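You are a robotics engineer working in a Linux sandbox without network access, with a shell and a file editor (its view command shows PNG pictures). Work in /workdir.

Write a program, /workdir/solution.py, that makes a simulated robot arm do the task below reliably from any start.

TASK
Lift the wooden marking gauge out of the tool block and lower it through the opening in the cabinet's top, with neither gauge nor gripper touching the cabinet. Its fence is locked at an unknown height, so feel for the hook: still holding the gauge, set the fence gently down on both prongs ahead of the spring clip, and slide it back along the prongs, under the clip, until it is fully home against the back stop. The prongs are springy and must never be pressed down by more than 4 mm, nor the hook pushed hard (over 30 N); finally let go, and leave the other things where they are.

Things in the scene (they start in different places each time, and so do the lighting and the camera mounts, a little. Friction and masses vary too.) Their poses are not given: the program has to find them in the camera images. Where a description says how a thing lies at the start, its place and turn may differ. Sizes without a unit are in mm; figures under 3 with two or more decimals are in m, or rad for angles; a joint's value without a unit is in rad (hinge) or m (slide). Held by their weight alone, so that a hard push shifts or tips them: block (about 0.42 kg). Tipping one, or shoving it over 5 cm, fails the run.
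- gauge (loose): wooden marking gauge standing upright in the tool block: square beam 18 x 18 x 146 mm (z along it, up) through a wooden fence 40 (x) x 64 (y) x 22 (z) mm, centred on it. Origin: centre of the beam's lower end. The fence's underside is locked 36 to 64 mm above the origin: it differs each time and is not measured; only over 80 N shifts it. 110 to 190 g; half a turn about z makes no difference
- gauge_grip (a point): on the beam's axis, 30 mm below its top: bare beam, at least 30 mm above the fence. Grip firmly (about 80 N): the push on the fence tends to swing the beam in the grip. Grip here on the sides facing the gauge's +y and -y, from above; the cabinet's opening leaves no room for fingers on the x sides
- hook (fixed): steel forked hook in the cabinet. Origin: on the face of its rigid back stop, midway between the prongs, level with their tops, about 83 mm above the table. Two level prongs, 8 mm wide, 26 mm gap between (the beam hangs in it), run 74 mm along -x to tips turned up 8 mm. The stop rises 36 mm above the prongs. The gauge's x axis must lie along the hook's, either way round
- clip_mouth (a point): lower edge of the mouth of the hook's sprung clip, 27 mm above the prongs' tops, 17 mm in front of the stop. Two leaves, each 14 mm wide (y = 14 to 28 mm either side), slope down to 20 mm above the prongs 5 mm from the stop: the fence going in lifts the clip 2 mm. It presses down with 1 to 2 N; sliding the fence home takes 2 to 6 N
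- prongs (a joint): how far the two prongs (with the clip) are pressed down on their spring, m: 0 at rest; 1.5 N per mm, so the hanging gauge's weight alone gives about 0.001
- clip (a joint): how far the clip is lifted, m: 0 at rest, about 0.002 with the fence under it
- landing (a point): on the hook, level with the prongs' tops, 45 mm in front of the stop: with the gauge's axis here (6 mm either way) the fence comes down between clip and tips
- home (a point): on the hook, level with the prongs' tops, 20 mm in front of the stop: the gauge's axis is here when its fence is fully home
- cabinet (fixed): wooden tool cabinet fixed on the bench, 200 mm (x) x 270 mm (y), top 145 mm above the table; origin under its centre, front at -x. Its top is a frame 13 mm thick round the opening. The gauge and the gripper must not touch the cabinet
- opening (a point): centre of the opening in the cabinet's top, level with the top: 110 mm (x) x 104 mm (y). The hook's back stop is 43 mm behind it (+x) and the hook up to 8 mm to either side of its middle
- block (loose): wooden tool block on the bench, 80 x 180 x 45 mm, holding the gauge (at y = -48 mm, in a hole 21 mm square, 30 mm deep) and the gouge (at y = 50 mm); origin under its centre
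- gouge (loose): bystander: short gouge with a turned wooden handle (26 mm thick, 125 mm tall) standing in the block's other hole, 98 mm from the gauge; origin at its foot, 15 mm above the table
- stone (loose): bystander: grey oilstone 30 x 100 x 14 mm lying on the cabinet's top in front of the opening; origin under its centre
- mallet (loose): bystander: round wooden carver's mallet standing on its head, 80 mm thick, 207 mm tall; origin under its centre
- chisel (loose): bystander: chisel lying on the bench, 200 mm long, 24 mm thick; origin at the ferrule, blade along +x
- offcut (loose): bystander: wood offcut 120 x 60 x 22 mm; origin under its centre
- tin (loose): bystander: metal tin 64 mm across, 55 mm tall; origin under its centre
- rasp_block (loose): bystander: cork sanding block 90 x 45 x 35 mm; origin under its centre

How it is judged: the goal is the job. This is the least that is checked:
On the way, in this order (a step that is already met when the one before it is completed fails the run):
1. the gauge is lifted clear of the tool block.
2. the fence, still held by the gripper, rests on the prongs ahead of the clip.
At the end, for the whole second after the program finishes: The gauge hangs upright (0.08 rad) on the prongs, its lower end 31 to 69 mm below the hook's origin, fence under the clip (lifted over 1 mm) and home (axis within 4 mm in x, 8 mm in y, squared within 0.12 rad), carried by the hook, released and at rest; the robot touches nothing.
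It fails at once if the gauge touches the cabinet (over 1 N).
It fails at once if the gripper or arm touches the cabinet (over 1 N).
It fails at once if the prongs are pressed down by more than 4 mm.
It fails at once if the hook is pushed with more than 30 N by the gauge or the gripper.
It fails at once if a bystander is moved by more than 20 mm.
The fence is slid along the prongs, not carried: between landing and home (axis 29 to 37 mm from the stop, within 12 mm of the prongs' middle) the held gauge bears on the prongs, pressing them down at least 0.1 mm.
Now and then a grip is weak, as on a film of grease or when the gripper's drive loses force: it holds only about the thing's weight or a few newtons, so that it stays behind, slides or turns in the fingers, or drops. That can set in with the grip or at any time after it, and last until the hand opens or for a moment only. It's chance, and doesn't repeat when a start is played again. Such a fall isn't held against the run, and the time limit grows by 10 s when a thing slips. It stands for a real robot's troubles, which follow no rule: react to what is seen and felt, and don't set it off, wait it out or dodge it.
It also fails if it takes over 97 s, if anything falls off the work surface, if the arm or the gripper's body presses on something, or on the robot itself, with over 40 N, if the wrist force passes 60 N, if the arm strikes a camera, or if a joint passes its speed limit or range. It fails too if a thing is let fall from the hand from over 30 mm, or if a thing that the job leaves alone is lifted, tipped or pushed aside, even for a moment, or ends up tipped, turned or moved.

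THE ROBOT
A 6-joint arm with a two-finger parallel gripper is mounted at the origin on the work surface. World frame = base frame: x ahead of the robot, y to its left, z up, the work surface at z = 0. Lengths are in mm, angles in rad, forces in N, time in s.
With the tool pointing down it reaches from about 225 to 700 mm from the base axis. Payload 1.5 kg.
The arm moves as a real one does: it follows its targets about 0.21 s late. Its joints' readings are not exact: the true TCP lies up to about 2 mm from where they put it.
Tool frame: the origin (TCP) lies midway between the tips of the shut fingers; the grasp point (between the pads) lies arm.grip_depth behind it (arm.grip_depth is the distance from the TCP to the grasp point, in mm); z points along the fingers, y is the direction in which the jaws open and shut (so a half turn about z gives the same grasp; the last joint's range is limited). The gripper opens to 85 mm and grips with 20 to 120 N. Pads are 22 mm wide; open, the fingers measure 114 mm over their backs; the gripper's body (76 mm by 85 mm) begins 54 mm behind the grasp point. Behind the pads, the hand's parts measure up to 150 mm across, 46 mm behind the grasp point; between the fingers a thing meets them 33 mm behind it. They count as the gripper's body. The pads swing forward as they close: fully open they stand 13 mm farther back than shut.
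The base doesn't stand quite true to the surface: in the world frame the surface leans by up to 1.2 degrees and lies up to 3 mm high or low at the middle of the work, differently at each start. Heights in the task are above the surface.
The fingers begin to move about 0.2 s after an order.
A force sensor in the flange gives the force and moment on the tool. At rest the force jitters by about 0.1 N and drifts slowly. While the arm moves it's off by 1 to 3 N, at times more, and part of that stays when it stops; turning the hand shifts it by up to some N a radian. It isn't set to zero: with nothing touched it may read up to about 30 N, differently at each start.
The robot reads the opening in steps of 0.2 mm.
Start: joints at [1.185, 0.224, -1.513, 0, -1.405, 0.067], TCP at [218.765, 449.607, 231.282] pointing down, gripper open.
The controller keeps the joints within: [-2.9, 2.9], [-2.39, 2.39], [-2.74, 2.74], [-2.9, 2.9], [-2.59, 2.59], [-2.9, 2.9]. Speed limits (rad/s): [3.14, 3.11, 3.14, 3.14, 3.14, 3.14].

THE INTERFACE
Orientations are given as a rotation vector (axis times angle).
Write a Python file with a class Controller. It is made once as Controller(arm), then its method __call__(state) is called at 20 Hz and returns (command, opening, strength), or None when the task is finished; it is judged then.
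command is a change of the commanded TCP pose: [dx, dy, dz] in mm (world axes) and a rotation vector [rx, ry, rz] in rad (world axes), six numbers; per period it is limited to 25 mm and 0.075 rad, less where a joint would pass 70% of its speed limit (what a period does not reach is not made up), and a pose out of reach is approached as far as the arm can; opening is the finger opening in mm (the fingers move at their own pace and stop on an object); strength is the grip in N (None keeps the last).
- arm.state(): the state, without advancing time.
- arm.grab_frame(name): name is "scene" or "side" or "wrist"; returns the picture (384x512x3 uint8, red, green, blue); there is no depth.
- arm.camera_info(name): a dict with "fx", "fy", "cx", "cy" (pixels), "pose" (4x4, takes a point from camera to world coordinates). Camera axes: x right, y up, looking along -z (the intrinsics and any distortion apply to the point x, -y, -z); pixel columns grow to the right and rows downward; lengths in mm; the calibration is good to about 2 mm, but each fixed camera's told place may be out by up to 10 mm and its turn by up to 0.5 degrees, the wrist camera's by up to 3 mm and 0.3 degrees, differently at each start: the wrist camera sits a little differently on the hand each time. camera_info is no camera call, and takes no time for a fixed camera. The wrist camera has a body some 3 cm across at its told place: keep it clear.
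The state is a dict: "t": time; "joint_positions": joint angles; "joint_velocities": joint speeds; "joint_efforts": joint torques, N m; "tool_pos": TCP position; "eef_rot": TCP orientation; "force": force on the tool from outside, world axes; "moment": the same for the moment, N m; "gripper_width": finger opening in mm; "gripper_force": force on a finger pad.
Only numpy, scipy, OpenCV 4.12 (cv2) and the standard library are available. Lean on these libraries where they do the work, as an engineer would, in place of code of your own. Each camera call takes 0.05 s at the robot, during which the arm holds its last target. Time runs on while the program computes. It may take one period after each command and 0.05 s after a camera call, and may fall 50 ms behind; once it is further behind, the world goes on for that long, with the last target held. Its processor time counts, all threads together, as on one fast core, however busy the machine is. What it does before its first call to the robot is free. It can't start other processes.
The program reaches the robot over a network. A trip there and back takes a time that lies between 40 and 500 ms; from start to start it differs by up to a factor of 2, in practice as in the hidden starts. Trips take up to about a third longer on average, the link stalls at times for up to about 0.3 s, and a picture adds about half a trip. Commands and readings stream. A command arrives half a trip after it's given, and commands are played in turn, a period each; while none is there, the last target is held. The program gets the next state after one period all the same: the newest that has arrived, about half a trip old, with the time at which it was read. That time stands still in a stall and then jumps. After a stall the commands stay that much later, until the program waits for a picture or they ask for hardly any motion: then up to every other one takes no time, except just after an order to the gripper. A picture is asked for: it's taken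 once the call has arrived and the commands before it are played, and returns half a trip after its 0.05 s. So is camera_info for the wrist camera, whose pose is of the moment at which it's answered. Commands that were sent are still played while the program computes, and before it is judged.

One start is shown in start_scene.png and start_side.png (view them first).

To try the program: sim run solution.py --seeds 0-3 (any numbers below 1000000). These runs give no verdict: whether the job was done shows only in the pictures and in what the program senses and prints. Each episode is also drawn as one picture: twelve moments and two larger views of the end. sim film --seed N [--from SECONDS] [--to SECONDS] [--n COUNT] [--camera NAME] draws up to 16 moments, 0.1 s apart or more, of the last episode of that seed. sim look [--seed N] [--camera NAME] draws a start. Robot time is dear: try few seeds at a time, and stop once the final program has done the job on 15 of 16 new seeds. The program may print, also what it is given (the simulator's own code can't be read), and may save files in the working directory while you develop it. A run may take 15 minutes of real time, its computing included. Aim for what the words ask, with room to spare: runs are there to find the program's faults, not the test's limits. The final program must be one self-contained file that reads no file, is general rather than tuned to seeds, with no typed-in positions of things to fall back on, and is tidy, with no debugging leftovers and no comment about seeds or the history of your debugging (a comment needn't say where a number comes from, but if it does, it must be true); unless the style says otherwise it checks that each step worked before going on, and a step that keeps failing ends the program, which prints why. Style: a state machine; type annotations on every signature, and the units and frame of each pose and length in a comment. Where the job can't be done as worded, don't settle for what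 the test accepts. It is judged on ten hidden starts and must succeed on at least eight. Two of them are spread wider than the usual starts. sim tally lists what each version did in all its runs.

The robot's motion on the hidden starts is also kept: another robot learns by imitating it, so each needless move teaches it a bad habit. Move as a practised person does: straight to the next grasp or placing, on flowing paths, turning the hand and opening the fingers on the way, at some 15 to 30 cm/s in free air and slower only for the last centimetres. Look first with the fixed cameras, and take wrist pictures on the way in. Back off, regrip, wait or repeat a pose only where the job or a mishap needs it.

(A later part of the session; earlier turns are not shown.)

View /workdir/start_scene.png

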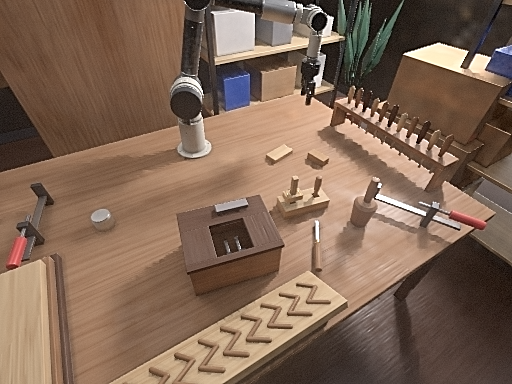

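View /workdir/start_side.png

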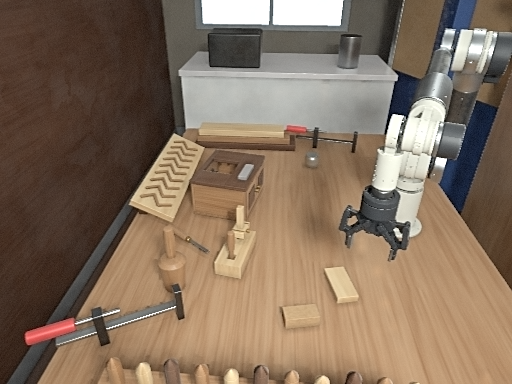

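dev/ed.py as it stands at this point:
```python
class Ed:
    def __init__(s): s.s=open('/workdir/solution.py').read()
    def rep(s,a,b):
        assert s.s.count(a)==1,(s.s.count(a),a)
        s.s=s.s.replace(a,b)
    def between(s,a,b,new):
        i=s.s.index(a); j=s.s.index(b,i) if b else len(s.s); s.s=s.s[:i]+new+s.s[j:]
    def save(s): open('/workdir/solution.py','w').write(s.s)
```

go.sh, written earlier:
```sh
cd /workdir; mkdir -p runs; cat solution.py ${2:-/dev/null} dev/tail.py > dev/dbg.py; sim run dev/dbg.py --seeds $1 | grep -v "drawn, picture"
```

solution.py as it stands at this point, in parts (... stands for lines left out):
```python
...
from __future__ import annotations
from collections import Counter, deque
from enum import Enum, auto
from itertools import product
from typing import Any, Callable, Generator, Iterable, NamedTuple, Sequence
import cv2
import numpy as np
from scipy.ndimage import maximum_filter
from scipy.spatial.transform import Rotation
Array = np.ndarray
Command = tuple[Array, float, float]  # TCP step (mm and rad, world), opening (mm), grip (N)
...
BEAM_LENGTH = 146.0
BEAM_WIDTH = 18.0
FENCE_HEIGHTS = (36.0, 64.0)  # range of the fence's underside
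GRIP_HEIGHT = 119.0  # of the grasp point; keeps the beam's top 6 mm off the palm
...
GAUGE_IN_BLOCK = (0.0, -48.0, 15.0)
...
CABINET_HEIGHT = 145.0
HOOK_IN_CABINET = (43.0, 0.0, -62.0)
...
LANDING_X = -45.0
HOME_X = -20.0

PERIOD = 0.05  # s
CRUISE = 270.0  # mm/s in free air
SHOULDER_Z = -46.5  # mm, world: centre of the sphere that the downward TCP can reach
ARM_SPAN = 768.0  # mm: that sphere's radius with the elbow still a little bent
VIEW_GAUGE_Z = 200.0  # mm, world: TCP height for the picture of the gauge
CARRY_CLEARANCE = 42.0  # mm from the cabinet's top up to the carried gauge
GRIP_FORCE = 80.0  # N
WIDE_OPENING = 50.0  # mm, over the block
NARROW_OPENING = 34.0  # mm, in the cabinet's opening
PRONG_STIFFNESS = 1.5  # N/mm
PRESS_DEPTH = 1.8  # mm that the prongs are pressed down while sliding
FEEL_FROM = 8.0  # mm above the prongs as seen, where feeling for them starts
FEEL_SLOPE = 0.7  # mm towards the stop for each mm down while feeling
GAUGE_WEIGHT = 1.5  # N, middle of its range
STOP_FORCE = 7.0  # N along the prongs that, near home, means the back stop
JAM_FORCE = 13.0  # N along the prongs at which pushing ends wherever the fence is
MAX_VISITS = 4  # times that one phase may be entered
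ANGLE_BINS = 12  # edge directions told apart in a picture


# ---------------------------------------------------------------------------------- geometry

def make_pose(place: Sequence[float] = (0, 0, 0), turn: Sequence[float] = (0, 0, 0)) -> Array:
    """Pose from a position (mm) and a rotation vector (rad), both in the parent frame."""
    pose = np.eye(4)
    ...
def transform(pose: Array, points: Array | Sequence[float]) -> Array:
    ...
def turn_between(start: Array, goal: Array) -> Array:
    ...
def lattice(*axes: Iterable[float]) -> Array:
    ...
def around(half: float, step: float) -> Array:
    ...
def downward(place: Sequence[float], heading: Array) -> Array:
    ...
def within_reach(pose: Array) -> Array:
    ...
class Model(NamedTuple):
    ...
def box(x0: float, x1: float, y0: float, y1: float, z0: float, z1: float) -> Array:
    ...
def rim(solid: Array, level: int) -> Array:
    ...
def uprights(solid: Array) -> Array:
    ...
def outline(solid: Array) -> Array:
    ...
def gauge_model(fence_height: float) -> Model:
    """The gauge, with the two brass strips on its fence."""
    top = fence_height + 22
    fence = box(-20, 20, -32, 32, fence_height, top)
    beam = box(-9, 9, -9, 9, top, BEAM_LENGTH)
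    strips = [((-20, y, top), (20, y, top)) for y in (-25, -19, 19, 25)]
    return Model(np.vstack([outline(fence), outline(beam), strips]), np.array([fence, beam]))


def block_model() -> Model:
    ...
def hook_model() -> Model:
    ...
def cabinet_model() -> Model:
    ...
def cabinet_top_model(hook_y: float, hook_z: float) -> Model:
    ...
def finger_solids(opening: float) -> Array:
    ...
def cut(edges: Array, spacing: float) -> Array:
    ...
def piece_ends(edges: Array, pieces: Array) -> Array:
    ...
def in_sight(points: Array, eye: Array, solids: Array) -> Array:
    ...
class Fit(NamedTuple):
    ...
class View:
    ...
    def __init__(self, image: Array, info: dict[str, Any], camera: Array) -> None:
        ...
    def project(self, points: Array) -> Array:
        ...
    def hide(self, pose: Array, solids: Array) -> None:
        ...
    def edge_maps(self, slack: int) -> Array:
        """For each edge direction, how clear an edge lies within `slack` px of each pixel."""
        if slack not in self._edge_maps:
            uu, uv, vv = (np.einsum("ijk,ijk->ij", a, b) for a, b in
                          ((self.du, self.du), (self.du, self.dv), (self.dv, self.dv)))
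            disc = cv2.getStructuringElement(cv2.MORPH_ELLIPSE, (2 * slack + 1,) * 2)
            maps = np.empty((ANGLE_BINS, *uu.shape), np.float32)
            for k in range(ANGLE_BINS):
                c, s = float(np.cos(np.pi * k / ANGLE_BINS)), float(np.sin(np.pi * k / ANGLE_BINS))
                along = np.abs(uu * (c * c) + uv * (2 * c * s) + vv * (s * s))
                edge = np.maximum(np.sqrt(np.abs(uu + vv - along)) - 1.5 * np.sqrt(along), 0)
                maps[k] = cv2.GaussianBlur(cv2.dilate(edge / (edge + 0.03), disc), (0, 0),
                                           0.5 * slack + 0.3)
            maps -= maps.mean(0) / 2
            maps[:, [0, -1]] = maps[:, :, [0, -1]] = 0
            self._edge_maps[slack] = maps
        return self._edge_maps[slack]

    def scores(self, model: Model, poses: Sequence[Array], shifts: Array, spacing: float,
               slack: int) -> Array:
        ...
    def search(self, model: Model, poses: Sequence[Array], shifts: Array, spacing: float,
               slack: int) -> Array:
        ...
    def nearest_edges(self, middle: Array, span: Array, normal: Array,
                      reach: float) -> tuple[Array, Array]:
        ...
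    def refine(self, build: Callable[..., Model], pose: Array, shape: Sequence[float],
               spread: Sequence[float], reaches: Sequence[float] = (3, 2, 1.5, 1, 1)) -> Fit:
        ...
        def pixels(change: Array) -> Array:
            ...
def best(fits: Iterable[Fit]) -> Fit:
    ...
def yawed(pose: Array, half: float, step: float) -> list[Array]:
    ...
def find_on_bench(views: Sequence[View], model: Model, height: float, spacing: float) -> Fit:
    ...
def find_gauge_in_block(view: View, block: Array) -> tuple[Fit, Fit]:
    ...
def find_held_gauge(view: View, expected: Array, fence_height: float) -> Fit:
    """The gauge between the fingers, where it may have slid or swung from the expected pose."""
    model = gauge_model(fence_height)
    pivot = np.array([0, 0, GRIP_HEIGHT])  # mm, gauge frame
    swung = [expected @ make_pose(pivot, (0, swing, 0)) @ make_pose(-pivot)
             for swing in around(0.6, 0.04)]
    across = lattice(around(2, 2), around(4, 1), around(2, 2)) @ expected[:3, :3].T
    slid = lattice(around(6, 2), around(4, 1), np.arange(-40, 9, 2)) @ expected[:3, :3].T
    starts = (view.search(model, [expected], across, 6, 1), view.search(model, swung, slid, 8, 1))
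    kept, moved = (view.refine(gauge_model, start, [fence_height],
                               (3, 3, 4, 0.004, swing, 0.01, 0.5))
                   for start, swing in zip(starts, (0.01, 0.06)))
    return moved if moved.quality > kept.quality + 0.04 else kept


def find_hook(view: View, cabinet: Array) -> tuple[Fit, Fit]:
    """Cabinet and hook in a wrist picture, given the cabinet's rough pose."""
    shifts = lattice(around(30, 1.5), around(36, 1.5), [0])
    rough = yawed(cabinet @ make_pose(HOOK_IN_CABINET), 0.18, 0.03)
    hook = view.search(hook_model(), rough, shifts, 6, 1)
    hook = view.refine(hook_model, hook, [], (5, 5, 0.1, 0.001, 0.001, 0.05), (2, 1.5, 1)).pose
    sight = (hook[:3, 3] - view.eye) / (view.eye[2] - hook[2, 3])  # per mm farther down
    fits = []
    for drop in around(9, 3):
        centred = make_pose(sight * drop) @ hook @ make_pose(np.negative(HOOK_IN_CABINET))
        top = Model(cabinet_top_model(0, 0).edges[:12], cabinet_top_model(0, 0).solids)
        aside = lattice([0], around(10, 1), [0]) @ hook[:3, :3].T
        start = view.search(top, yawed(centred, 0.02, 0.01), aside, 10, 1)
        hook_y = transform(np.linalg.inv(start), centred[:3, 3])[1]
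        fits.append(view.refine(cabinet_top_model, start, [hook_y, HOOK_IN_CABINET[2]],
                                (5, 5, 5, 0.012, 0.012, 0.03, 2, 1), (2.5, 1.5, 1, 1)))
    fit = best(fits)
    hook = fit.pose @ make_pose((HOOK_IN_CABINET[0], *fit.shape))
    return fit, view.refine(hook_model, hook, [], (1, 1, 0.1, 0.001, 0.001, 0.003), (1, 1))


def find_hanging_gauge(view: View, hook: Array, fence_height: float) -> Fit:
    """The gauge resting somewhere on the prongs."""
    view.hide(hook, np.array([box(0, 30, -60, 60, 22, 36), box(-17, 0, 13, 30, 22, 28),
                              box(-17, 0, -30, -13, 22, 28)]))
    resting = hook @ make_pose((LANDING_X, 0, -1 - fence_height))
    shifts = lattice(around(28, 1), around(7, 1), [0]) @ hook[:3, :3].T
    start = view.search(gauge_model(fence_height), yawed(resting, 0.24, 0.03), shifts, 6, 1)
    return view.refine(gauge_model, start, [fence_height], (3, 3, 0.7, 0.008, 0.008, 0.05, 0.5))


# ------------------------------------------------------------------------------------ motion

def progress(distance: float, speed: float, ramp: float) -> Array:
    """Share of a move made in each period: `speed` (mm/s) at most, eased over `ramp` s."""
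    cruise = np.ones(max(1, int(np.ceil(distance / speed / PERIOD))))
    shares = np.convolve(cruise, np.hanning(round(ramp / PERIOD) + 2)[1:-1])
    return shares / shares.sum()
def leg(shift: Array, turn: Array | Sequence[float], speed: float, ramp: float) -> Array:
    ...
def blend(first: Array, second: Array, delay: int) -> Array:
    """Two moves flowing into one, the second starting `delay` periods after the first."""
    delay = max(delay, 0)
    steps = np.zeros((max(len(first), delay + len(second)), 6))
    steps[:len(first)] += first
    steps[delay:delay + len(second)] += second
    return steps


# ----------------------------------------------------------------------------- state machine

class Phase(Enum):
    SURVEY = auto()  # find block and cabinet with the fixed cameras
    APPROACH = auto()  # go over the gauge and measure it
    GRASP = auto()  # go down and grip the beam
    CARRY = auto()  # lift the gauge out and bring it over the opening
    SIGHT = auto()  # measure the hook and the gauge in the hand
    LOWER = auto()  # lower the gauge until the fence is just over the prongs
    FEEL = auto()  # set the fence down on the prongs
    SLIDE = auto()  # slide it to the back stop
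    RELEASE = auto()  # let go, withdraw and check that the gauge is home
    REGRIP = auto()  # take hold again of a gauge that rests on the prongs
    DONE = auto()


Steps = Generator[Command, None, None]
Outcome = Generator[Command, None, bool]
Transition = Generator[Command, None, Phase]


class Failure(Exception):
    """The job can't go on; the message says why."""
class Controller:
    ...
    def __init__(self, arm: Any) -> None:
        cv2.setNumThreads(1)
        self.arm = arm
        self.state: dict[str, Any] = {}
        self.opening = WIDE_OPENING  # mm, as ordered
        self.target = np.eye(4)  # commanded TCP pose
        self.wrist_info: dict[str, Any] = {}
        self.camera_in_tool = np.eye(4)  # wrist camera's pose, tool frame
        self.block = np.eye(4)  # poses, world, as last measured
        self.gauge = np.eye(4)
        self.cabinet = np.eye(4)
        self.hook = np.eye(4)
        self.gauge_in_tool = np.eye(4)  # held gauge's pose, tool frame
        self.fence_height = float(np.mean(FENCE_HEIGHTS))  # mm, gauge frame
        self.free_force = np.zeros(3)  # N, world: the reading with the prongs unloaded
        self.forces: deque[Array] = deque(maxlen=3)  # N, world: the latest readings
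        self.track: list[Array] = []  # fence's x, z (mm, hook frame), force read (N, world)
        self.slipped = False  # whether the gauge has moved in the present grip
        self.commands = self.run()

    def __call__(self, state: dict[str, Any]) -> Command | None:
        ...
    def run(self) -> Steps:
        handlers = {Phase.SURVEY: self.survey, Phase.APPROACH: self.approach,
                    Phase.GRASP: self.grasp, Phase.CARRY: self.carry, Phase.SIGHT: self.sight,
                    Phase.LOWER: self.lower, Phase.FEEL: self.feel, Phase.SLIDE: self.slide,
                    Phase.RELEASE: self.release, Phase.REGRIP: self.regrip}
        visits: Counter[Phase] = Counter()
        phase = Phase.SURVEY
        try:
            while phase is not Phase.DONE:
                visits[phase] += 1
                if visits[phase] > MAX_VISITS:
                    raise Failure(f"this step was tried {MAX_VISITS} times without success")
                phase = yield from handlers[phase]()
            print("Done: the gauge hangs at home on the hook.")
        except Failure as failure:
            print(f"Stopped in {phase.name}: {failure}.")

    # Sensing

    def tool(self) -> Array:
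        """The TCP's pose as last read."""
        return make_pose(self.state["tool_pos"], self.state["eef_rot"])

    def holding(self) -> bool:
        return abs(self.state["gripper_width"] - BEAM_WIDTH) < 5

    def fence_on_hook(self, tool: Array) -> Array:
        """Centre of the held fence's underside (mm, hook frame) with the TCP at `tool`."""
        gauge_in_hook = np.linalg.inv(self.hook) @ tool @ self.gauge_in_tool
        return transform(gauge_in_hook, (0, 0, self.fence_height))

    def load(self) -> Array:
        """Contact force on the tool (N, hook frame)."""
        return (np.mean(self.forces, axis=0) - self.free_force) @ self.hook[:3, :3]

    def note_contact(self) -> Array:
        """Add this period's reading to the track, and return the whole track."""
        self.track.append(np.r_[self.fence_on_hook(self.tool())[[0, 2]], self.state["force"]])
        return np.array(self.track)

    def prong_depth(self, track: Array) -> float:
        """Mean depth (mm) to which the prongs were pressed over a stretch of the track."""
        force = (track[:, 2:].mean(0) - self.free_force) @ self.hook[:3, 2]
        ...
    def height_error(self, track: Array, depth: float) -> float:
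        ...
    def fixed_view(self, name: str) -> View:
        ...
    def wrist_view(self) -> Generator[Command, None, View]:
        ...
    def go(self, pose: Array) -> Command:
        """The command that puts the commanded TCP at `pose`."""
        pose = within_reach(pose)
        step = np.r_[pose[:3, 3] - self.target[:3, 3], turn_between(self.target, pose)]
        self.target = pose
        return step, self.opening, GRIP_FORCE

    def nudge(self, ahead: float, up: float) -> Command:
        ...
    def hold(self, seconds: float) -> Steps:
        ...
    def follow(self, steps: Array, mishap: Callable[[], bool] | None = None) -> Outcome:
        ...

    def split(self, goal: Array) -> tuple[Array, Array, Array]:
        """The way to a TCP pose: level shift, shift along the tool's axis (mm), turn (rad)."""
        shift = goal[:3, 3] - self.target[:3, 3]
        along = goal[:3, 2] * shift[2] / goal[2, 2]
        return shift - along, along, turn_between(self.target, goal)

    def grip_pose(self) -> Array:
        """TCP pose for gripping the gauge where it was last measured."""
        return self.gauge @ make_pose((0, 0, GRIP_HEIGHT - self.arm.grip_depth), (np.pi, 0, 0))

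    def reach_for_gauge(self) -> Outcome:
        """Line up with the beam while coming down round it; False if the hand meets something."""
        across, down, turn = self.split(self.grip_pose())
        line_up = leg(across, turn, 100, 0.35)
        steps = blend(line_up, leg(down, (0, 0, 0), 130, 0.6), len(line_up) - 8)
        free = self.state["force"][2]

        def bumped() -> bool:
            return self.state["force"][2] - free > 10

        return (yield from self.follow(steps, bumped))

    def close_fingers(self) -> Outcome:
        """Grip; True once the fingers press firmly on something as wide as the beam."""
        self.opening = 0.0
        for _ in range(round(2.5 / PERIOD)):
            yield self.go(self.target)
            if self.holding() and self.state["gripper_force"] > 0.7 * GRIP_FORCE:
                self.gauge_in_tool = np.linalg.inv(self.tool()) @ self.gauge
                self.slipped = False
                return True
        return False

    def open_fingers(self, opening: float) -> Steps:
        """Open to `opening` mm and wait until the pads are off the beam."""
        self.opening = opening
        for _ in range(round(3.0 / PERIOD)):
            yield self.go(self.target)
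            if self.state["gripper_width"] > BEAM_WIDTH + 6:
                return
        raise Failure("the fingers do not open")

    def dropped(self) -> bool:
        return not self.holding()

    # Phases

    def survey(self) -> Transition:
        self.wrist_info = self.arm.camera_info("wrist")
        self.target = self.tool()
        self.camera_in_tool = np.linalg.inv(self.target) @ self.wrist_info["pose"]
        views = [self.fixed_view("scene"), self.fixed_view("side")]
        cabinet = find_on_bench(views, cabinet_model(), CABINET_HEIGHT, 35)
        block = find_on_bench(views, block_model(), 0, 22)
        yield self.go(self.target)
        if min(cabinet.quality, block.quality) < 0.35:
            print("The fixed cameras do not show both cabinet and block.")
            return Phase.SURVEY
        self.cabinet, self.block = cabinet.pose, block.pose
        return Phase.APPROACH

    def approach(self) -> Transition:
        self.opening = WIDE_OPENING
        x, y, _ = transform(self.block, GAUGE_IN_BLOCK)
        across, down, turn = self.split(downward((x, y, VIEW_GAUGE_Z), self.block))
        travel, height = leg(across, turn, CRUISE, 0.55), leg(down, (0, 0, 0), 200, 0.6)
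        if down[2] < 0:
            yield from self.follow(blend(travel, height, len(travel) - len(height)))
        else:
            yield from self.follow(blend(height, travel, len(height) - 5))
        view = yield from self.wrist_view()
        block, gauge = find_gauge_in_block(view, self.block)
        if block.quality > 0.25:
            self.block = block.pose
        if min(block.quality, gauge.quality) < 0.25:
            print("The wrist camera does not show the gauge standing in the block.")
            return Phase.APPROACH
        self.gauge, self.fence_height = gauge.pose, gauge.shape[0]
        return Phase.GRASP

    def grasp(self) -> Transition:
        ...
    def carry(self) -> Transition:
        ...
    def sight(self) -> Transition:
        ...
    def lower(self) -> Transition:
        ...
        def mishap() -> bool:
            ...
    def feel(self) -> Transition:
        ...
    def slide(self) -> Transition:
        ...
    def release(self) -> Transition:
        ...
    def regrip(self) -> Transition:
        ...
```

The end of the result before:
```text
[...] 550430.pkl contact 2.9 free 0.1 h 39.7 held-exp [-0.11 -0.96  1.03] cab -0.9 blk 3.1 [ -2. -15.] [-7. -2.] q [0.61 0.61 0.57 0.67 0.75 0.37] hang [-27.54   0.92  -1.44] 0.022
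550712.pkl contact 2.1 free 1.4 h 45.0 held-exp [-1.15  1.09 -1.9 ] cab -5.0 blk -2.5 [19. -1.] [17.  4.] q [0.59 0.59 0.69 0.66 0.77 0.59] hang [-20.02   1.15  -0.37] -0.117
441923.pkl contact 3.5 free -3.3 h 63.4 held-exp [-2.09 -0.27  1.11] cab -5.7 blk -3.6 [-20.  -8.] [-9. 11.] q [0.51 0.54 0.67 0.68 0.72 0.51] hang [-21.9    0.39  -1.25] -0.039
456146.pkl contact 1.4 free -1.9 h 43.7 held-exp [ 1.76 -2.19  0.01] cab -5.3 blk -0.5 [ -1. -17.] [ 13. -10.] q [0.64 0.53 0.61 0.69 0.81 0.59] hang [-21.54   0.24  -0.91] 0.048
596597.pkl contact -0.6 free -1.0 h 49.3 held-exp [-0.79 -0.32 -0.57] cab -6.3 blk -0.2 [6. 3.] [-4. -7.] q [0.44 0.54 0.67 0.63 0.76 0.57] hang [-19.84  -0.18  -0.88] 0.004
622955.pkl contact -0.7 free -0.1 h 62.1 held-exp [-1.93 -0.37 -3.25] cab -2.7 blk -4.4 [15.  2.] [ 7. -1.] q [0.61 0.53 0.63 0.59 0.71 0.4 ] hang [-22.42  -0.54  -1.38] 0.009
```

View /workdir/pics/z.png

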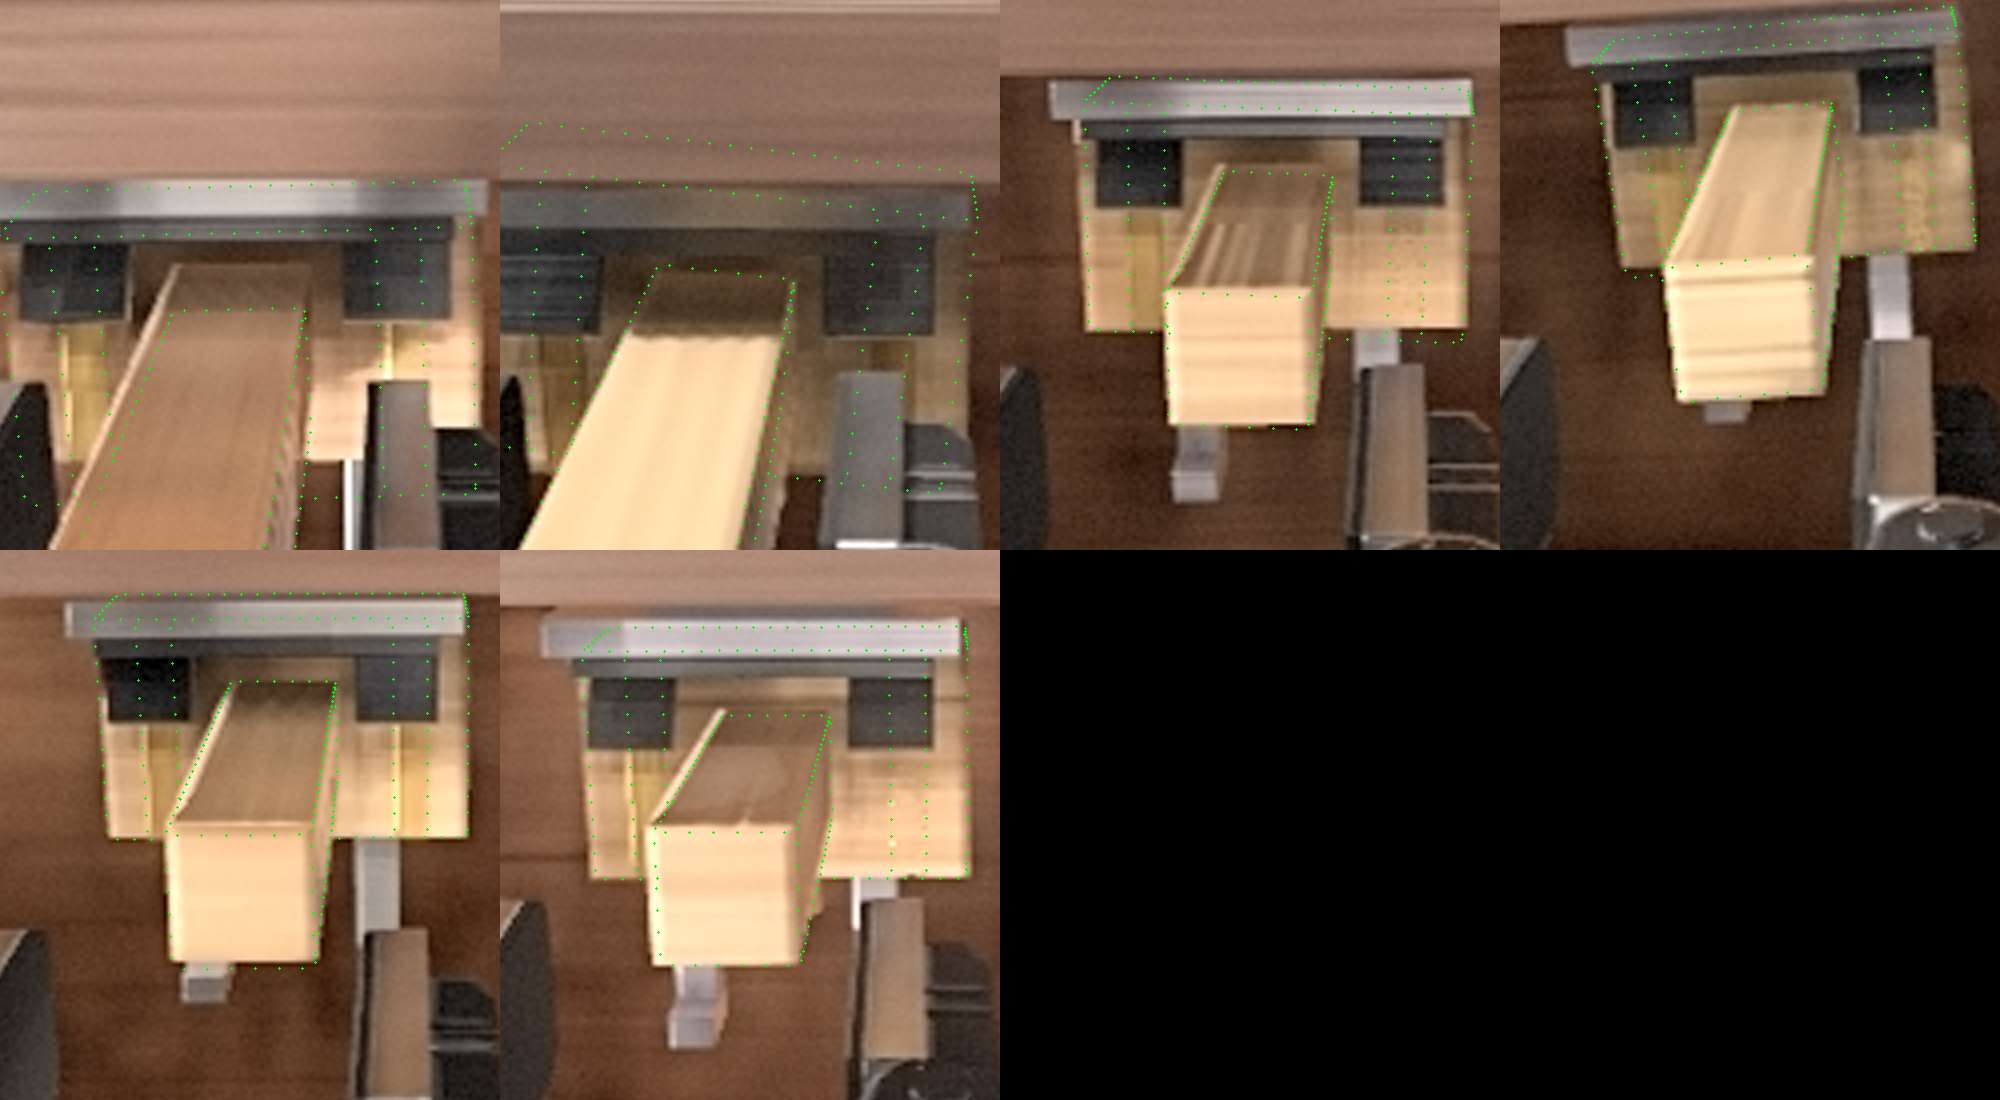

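```bash
cd /workdir/dev; python3 - <<'E'
from ed import Ed
e=Ed()
e.between('GRIP_FORCE = 80.0','ANGLE_BINS','''GRIP_FORCE = 80.0  # N
RESCUE_FORCE = 120.0  # N, ordered when the grip weakens in mid-air
WIDE_OPENING = 50.0  # mm, over the block
NARROW_OPENING = 32.0  # mm, in the cabinet's opening
PRONG_STIFFNESS = 1.5  # N/mm
PRESS_DEPTH = 1.8  # mm that the prongs are pressed down while sliding
FEEL_FROM = 10.0  # mm above the prongs as seen, where feeling for them starts
GAUGE_WEIGHT = 1.5  # N, middle of its range
STOP_FORCE = 7.0  # N along the prongs that, near home, means the back stop
JAM_FORCE = 10.0  # N along the prongs at which pushing ends wherever the fence is
MIN_QUALITY = 0.35  # of a fit that is believed
MAX_VISITS = 5  # times that one phase may be entered
''')
e.rep('''    return Model(np.vstack([outline(fence), outline(beam), strips]), np.array([fence, beam]))''',
'''    solids = np.array([fence, box(-9, 9, -9, 9, 0, BEAM_LENGTH)])
    return Model(np.vstack([outline(fence), outline(beam), strips]), solids)''')
e.between('    across = lattice(around(2, 2)','def find_hook','''    across = lattice(around(3, 0.5), around(4, 0.5), [0]) @ expected[:3, :3].T
    slid = lattice(around(6, 2), around(4, 1), np.arange(-40, 9, 2)) @ expected[:3, :3].T
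    kept = view.refine(gauge_model, view.search(model, [expected], across, 6, 1), [fence_height],
                       (3, 3, 0.4, 0.003, 0.005, 0.01, 0.3), (2, 1.5, 1, 1))
    start = view.search(model, swung, slid, 8, 1)
    moved = best(view.refine(gauge_model, start @ make_pose((0, 0, rise)), [fence_height],
                             (3, 3, 4, 0.004, 0.06, 0.01, 0.5)) for rise in (-2, 0, 2))
    return moved if moved.quality > kept.quality + 0.08 else kept


''')
e.rep('''    fits = []
    for drop in around(9, 3):
''','''    top = Model(cabinet_top_model(0, 0).edges[:12], cabinet_top_model(0, 0).solids)  # no hook
    aside = lattice([0], around(10, 1), [0]) @ hook[:3, :3].T
    fits = []
    for drop in around(10, 2):
''')
e.rep('''        top = Model(cabinet_top_model(0, 0).edges[:12], cabinet_top_model(0, 0).solids)
        aside = lattice([0], around(10, 1), [0]) @ hook[:3, :3].T
''','')
e.between('    resting = hook @ make_pose((LANDING_X','# ------------------------------------------------------------------------------------ motion','''    shifts = lattice(around(28, 1), around(6, 1), [0]) @ hook[:3, :3].T
    fits = []
    for rise in (-4, -1, 2):
        resting = hook @ make_pose((LANDING_X, 0, rise - fence_height))
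        for poses in ([resting], yawed(resting, 0.24, 0.04)):
            start = view.search(gauge_model(fence_height), poses, shifts, 6, 1)
            fits.append(view.refine(gauge_model, start, [fence_height],
                                    (3, 3, 1.5, 0.008, 0.008, 0.03, 1), (2, 1.5, 1, 1)))
    return best(fits)


''')
e.between('    GRASP = auto()','Steps = Gen','''    GRASP = auto()  # go down and grip the beam
    CARRY = auto()  # lift the gauge out and bring it over the opening
    PUT_BACK = auto()  # let a weakly held gauge back down into its hole
    SIGHT = auto()  # measure the hook and the gauge in the hand
    LOWER = auto()  # lower the gauge until the fence is just over the prongs
    FEEL = auto()  # set the fence down on the prongs
    SLIDE = auto()  # slide it to the back stop
    RELEASE = auto()  # let go, withdraw and see where the gauge hangs
    REGRIP = auto()  # grip afresh a gauge that rests on the prongs
    DONE = auto()


''')
e.rep('''        self.target = np.eye(4)  # commanded''','''        self.strength = GRIP_FORCE  # N, as ordered
        self.target = np.eye(4)  # commanded''')
e.rep('''        self.slipped = False  # whether the gauge has moved in the present grip
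''','''        self.suspect = False  # whether the present grip has weakened or let the gauge move
        self.stop_felt = False  # whether the last slide ended against something firm
''')
e.rep('''        handlers = {Phase.SURVEY: self.survey, Phase.APPROACH: self.approach,
                    Phase.GRASP: self.grasp, Phase.CARRY: self.carry, Phase.SIGHT: self.sight,
                    Phase.LOWER: self.lower, Phase.FEEL: self.feel, Phase.SLIDE: self.slide,
                    Phase.RELEASE: self.release, Phase.REGRIP: self.regrip}
''','''        handlers = {Phase.SURVEY: self.survey, Phase.APPROACH: self.approach,
                    Phase.GRASP: self.grasp, Phase.CARRY: self.carry,
                    Phase.PUT_BACK: self.put_back, Phase.SIGHT: self.sight,
                    Phase.LOWER: self.lower, Phase.FEEL: self.feel, Phase.SLIDE: self.slide,
                    Phase.RELEASE: self.release, Phase.REGRIP: self.regrip}
''')
e.rep('''    def holding(self) -> bool:
        return abs(self.state["gripper_width"] - BEAM_WIDTH) < 5
''','''    def holding(self) -> bool:
        """Whether the fingers stand as far apart as the beam is wide."""
        return abs(self.state["gripper_width"] - BEAM_WIDTH) < 5

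    def firm(self) -> bool:
        """Whether the pads press on the beam with about the usual force."""
        return self.holding() and self.state["gripper_force"] > 0.8 * GRIP_FORCE

    def lost(self) -> bool:
        """Watch the grip while the gauge is in the air: squeeze if it weakens; True if gone."""
        if self.holding() and not self.firm() and not self.suspect:
            print("The grip has weakened; the gauge will be gripped afresh on the prongs.")
            self.suspect, self.strength = True, RESCUE_FORCE
        return not self.holding()
''')
e.rep("return step, self.opening, GRIP_FORCE","return step, self.opening, self.strength")
e.between('    def grip_pose(self)','    def survey','''    def grip_pose(self) -> Array:
        """TCP pose for gripping the gauge where it was last measured."""
        return self.gauge @ make_pose((0, 0, GRIP_HEIGHT - self.arm.grip_depth), (np.pi, 0, 0))

    def reach_for_gauge(self) -> Outcome:
        """Line up with the beam while coming down round it; False if the hand meets something."""
        across, down, turn = self.split(self.grip_pose())
        if np.linalg.norm(across + down) < 1.5:
            return True
        line_up = leg(across, turn, 100, 0.35)
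        steps = blend(line_up, leg(down, (0, 0, 0), 130, 0.6), len(line_up) - 8)
        free = self.state["force"][2]  # N, world

        def bumped() -> bool:
            return self.state["force"][2] - free > 10

        return (yield from self.follow(steps, bumped))

    def close_fingers(self) -> Outcome:
        """Grip; True once the fingers press firmly on something as wide as the beam."""
        self.opening, self.suspect = 0.0, False
        pressing = 0  # periods
        for _ in range(round(2.0 / PERIOD)):
            yield self.go(self.target)
            pressing += self.holding() and self.state["gripper_force"] > 0
            if pressing > 1 and self.firm():
                self.gauge_in_tool = np.linalg.inv(self.tool()) @ self.gauge
                return True
            if pressing > 8:
                break
        print("No firm grip on the beam.")
        return False

    def open_fingers(self, opening: float) -> Steps:
        """Open to `opening` mm and wait until the pads are off the beam."""
        self.opening, self.strength = opening, GRIP_FORCE
        for _ in range(round(3.0 / PERIOD)):
            if self.state["gripper_width"] > BEAM_WIDTH + 6:
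                return
            yield self.go(self.target)
        raise Failure("the fingers do not open")

    # Phases

''')
e.rep("< 0.35:\n            print(\"The fixed","< MIN_QUALITY:\n            print(\"The fixed")
e.rep('''        self.opening = WIDE_OPENING
        x, y''','''        self.opening, self.strength = WIDE_OPENING, GRIP_FORCE
        x, y''')
e.between('        if block.quality > 0.25','','''        if block.quality > MIN_QUALITY:
            self.block = block.pose
        if gauge.quality < MIN_QUALITY:
            print("The wrist camera does not show the gauge standing in the block.")
            return Phase.APPROACH
        self.gauge, self.fence_height = gauge.pose, gauge.shape[0]
        return Phase.GRASP

    def grasp(self) -> Transition:
        if not (yield from self.reach_for_gauge()):
            print("The hand met something on its way to the beam.")
            return Phase.APPROACH
        if (yield from self.close_fingers()):
            return Phase.CARRY
        on_beam = self.holding()
        yield from self.open_fingers(NARROW_OPENING)
        return Phase.GRASP if on_beam else Phase.APPROACH

    def carry(self) -> Transition:
        hang = GRIP_HEIGHT - self.arm.grip_depth  # mm from the TCP down to the beam's end
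        over = transform(self.cabinet, (-20, 0, CARRY_CLEARANCE + hang))
        across, up, turn = self.split(within_reach(downward(over, self.cabinet)))
        lift = leg(up, (0, 0, 0), 220, 0.75)
        steps = blend(lift, leg(across, turn, CRUISE, 0.55), round(0.62 * len(lift)))

        def in_hole() -> bool:
            return np.linalg.norm(self.target[:3, 3] - self.grip_pose()[:3, 3]) < 27

        def mishap() -> bool:
            return not self.firm() if in_hole() else self.lost()

        if (yield from self.follow(steps, mishap)):
            return Phase.SIGHT
        if self.holding():
            print("The grip is weak.")
            return Phase.PUT_BACK
        print("The gauge slipped out of the fingers.")
        return Phase.APPROACH

    def put_back(self) -> Transition:
        """Go down, the target close under the hand in case the gauge has slid and lands early."""
        seat = self.grip_pose()
        free = self.state["force"][2]  # N, world
        for k in range(round(5 / PERIOD)):
            to_go = self.target[2, 3] - seat[2, 3]  # mm
            lead = self.state["tool_pos"][2] - self.target[2, 3]  # mm
            if self.state["force"][2] - free > 5 or (to_go < 0.1 and lead < 2 and k > 10):
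                break
            drop = np.clip(min(to_go, 5 - lead), 0, 0.8)
            yield self.go(make_pose(seat[:3, 2] * drop) @ self.target)
        yield from self.open_fingers(NARROW_OPENING)
        return Phase.GRASP

    def sight(self) -> Transition:
        view = yield from self.wrist_view()
        if self.lost():
            raise Failure("the gauge fell over the cabinet")
        tool = self.tool()
        expected = tool @ self.gauge_in_tool
        gauge = find_held_gauge(view, expected, self.fence_height)
        view.hide(gauge.pose, gauge_model(self.fence_height).solids)
        cabinet, hook = find_hook(view, self.cabinet)
        if min(gauge.quality, cabinet.quality, hook.quality) < MIN_QUALITY:
            print("The wrist camera does not show both hook and gauge.")
            return Phase.SIGHT
        if (expected[2, 3] - gauge.pose[2, 3] > 6
                or abs(turn_between(expected, gauge.pose) @ expected[:3, 1]) > 0.08):
            print("The gauge has moved in the fingers; it will be gripped afresh on the prongs.")
            self.suspect = True
        self.cabinet, self.hook = cabinet.pose, hook.pose
        self.gauge_in_tool = np.linalg.inv(tool) @ gauge.pose
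        self.state = self.arm.state()
        self.target = self.tool()
        self.free_force = self.state["force"]
        return Phase.LOWER

    def lower(self) -> Transition:
        height = FEEL_FROM + (6 if self.suspect else 0)  # mm, hook frame
        gauge = self.hook @ make_pose((landing_slant(height), 0, height - self.fence_height))
        across, down, turn = self.split(gauge @ np.linalg.inv(self.gauge_in_tool))
        line_up = leg(across, turn, 100, 0.45)
        steps = blend(line_up, leg(down, (0, 0, 0), 140, 0.8), len(line_up) - 11)

        def mishap() -> bool:
            return self.lost() or self.load()[2] > 5

        if (yield from self.follow(steps, mishap)):
            return Phase.FEEL
        if self.holding():
            print("The gauge met something on the way down.")
            return Phase.CARRY
        print("The gauge slipped out of the fingers.")
        return Phase.RELEASE

    def feel(self) -> Transition:
        """Creep down, the target never farther below the hand than the prongs may still give."""
        self.track = []
        start = self.fence_on_hook(self.target)[2]  # mm, hook frame
        for _ in range(round(20 / PERIOD)):
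            if self.lost():
                break
            if not self.track and self.fence_on_hook(self.tool())[2] > start + 3:
                yield self.go(self.target)
                continue
            track = self.note_contact()
            above = track[:, 1] - track[-1, 1]  # mm over the present height
            clear = (above > PRESS_DEPTH + 0.7) & (above < PRESS_DEPTH + 5)
            if clear.any():
                self.free_force = track[clear, 2:].mean(0)
            depth = self.prong_depth(track[-4:])
            if len(track) > 8 and above[-8] < 0.5 and depth > 0.8 * PRESS_DEPTH:
                self.gauge = self.tool() @ self.gauge_in_tool
                return Phase.REGRIP if self.suspect else Phase.SLIDE
            if track[-1, 1] < -8:
                break
            rise = np.clip(self.height_error(track[-4:], PRESS_DEPTH), -0.2, 0.25)
            x, _, z = self.fence_on_hook(self.target)
            yield self.nudge(max(landing_slant(z) - x, 0), rise)
        print("The prongs were not felt through this grip.")
        return Phase.RELEASE

    def slide(self) -> Transition:
        """Push along the prongs, bearing on them lightly, until the stop is felt."""
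        speed = 1.2  # mm/s, until the joints have broken loose
        for _ in range(round(15 / PERIOD)):
            track = self.note_contact()
            sent, reached = self.fence_on_hook(self.target)[0], track[-1, 0]  # mm, hook frame
            push = -self.load()[0]  # N
            near_home = reached > HOME_X - 2.5
            if push > (STOP_FORCE if near_home else JAM_FORCE):
                self.stop_felt = True
                yield self.nudge(reached - sent, 0)
                return Phase.RELEASE
            if not self.holding() or reached > HOME_X + 4:
                break
            if not self.firm():
                print("The grip has weakened.")
                self.gauge = self.target @ self.gauge_in_tool
                return Phase.REGRIP
            under_way = reached - track[:, 0].min() > 0.7
            if under_way:
                speed = min(speed + 0.6, 10 if sent < HOME_X - 6 else 4.5)
            depth = PRESS_DEPTH if under_way and reached < HOME_X - 7 else 1.2
            rise = np.clip(self.height_error(track[-12:], depth), -0.04, 0.08)
            if push > (3 if near_home else STOP_FORCE):
                rise = 0  # friction on the stop would pass for pressure on the prongs
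            elif self.prong_depth(track[-3:]) > PRESS_DEPTH + 1:
                speed, rise = 1.2, 0.08
            held_back = sent > max(HOME_X, reached + 5)
            yield self.nudge(0 if held_back else speed * PERIOD, rise)
        print("The gauge gave way in the fingers before the stop was felt.")
        return Phase.RELEASE

    def release(self) -> Transition:
        yield from self.open_fingers(NARROW_OPENING)
        x, y, _ = transform(np.linalg.inv(self.hook), self.target[:3, 3])
        clear = (x, y, BEAM_LENGTH - self.fence_height + 25)  # TCP, mm, hook frame
        across, up, turn = self.split(self.hook @ make_pose(clear, (np.pi, 0, 0)))
        yield from self.follow(leg(across + up, turn, 160, 0.5))
        view = yield from self.wrist_view()
        gauge = find_hanging_gauge(view, self.hook, self.fence_height)
        if gauge.quality < MIN_QUALITY:
            print("The wrist camera does not show the gauge on the prongs.")
            return Phase.RELEASE
        place = transform(np.linalg.inv(self.hook), gauge.pose[:3, 3])  # mm, hook frame
        if self.stop_felt and place[0] > HOME_X - 3.5:
            return Phase.DONE
        print("The gauge is not home yet.")
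        self.gauge = self.hook @ make_pose(place)
        return Phase.REGRIP

    def regrip(self) -> Transition:
        """Open, and close again where the gauge was last seen or held."""
        self.stop_felt = False
        yield from self.open_fingers(NARROW_OPENING)
        if not (yield from self.reach_for_gauge()):
            print("The hand met something on its way to the beam.")
            return Phase.RELEASE
        yield from self.hold(0.3)
        unloaded = np.mean(self.forces, axis=0) - GAUGE_WEIGHT * self.hook[:3, 2]  # N, world
        if not (yield from self.close_fingers()):
            return Phase.REGRIP if self.holding() else Phase.RELEASE
        self.free_force, self.track = unloaded, []
        return Phase.SLIDE
''')
e.rep('''# ----------------------------------------------------------------------------- state machine
''','''def landing_slant(height: float) -> float:
    """x of the fence on its way down to the prongs when it is `height` above them (mm, hook frame).

    The way slants towards the stop. The elbow then reverses in free air, rather than at the
    start of the slide, where its sticking would dip the hand into the prongs.
    """
    return float(np.clip(LANDING_X + 0.7 * (2 - height), LANDING_X - 5.5, LANDING_X + 3.5))


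# ----------------------------------------------------------------------------- state machine
''')
e.save()
E
python3 t10.py; cd ..; bash dev/go.sh 6-9
```

```text
550430.pkl contact 2.1 free 0.1 h 39.7 held-exp [-0.28 -0.88  0.27] cab -0.9 blk 3.1 [ -2. -15.] [-7. -2.] q [0.61 0.61 0.57 0.67 0.75 0.47] hang [-23.42   0.44   0.92] -0.008
550712.pkl contact 3.6 free 1.4 h 45.0 held-exp [-0.73  1.17 -0.43] cab -4.9 blk -2.5 [19. -1.] [17.  4.] q [0.59 0.59 0.64 0.66 0.77 0.6 ] hang [-19.74   1.02   0.73] -0.116
441923.pkl contact 3.5 free -3.0 h 63.4 held-exp [-2.09 -0.26  1.04] cab -5.8 blk -3.6 [-20.  -8.] [-9. 11.] q [0.51 0.54 0.67 0.69 0.72 0.51] hang [-22.6    0.59  -3.42] -0.042
456146.pkl contact 1.5 free -1.9 h 43.7 held-exp [ 1.25 -2.19  0.05] cab -5.3 blk -0.5 [ -1. -17.] [ 13. -10.] q [0.64 0.53 0.56 0.69 0.81 0.58] hang [-20.87  -0.27   0.51] 0.014
596597.pkl contact -0.1 free -1.0 h 49.3 held-exp [-0.64 -0.49 -0.11] cab -6.3 blk -0.2 [6. 3.] [-3. -7.] q [0.44 0.54 0.66 0.63 0.76 0.6 ] hang [-20.14  -0.23  -2.03] 0.002
622955.pkl contact 4.5 free -0.1 h 62.1 held-exp [-1.56 -0.16  1.94] cab -2.7 blk -4.4 [15.  2.] [ 7. -1.] q [0.61 0.53 0.65 0.59 0.71 0.54] hang [-20.46  -0.23   0.92] 0.041
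seed 6: ran (22.87 s, 0.9 s of it while the program computed)
  peaks (forces smoothed over 0.04 s; joint_speed as a share of its limit): {'wrist_N': 11.37, 'joint_speed': 0.2}
  printed:
      on_bench 0.27s [ 454. -168.  145.] [ 0.  0. -0.] [] q=0.60 |
      on_bench 0.19s [366. 328.   0.] [0.   0.   0.42] [] q=0.56 |
    /workdir/runs/1799222560201373.pkl
      gauge_in_block 0.14s [363.9 323.4   5.5] [0.015 0.016 0.419] [] q=0.63 | [383.3 279.8  19.6] [0.017 0.017 0.396] [38.6] q=0.53 |
      held_gauge 0.07s [ 433.  -168.1  186.7] [ 0.001 -0.     0.005] [38.5] q=0.56 |
      hook 0.18s [ 450.4 -170.3  146.8] [-0.006  0.007 -0.073] [  2.6 -62.2] q=0.66 | [ 493.1 -171.2   84.3] [-0.006  0.007 -0.073] [] q=0.81 |
      hanging_gauge 0.10s [ 472.6 -169.7   48.5] [ 0.001  0.007 -0.084] [38.7] q=0.60 |
    Done: the gauge hangs at home on the hook.
    survey@0.0 approach@0.9 grasp@3.1 carry@5.1 sight@8.3 lower@9.2 feel@10.9 slide@15.3 release@19.3
seed 7: ran (25.25 s, 0.92 s of it while the program computed)
  peaks (forces smoothed over 0.04 s; joint_speed as a share of its limit): {'wrist_N': 11.21, 'joint_speed': 0.18}
  printed:
      on_bench 0.27s [ 470. -176.  145.] [ 0.    0.   -0.14] [] q=0.58 |
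      on_bench 0.19s [550. 176.   0.] [ 0.  0. -0.] [] q=0.58 |
    /workdir/runs/1799222560586259.pkl
      gauge_in_block 0.15s [545.4 179.4   2.7] [ 0.017 -0.006 -0.056] [] q=0.59 | [543.3 131.4  16.9] [ 0.019 -0.01  -0.045] [42.1] q=0.51 |
      held_gauge 0.08s [ 449.7 -171.9  188.3] [-0.    -0.001 -0.137] [42.1] q=0.66 |
      hook 0.18s [ 465.6 -184.7  140.5] [ 0.004 -0.005 -0.148] [  6.6 -62. ] q=0.70 | [ 509.4 -184.2   78.7] [ 0.005 -0.005 -0.148] [] q=0.72 |
      hanging_gauge 0.10s [ 490.6 -180.9   39.8] [ 0.013 -0.008 -0.145] [41.6] q=0.61 |
    Done: the gauge hangs at home on the hook.
    survey@0.0 approach@1.5 grasp@4.6 carry@6.8 sight@9.4 lower@10.5 feel@12.3 slide@16.9 release@21.4
seed 8: ran (23.42 s, 0.88 s of it while the program computed)
  peaks (forces smoothed over 0.04 s; joint_speed as a share of its limit): {'wrist_N': 10.42, 'joint_speed': 0.29}
  printed:
      on_bench 0.27s [ 558. -128.  145.] [0.   0.   0.14] [] q=0.60 |
      on_bench 0.19s [438. 144.   0.] [ 0.    0.   -0.28] [] q=0.52 |
    /workdir/runs/1799222560486793.pkl
      gauge_in_block 0.15s [437.6 156.6  -1.9] [-0.004  0.007 -0.294] [] q=0.66 | [423.7 110.4  13.2] [-0.007  0.006 -0.29 ] [40.4] q=0.55 |
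      held_gauge 0.09s [ 536.9 -129.9  187. ] [-0.001  0.002  0.14 ] [40.5] q=0.61 |
      hook 0.19s [ 555.1 -121.8  143.3] [-0.009  0.004  0.127] [ -1.7 -62.1] q=0.65 | [ 597.8 -118.7   81. ] [-0.009  0.004  0.128] [] q=0.74 |
      hanging_gauge 0.08s [ 579.  -122.2   44.6] [-0.006  0.008  0.134] [40.4] q=0.66 |
    Done: the gauge hangs at home on the hook.
    survey@0.0 approach@1.1 grasp@3.9 carry@6.0 sight@8.5 lower@9.4 feel@11.0 slide@15.7 release@19.8
seed 9: ran (23.45 s, 0.88 s of it while the program computed)
  peaks (forces smoothed over 0.04 s; joint_speed as a share of its limit): {'wrist_N': 11.98, 'joint_speed': 0.27}
  printed:
      on_bench 0.28s [ 622. -256.  145.] [0.   0.   0.14] [] q=0.55 |
      on_bench 0.19s [438. 136.   0.] [0.   0.   0.28] [] q=0.52 |
    /workdir/runs/1799222560625774.pkl
      gauge_in_block 0.15s [437.5 119.   -1.1] [-0.011  0.012  0.282] [] q=0.48 | [450.9  72.6  14.2] [-0.013  0.014  0.289] [56.9] q=0.54 |
      held_gauge 0.07s [ 601.2 -259.7  187.3] [-0.     0.001  0.14 ] [57.] q=0.64 |
      hook 0.18s [ 616.2 -270.1  142.4] [-0.026  0.011  0.127] [  6.5 -61.5] q=0.69 | [ 657.  -259.9   80.2] [-0.026  0.011  0.127] [] q=0.75 |
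      hanging_gauge 0.09s [ 636.7 -263.3   26.8] [-0.012  0.013  0.126] [57.5] q=0.63 |
    Done: the gauge hangs at home on the hook.
    survey@0.0 approach@1.3 grasp@4.1 carry@6.3 sight@9.1 lower@10.1 feel@11.9 slide@15.5 release@19.7
4 run
```

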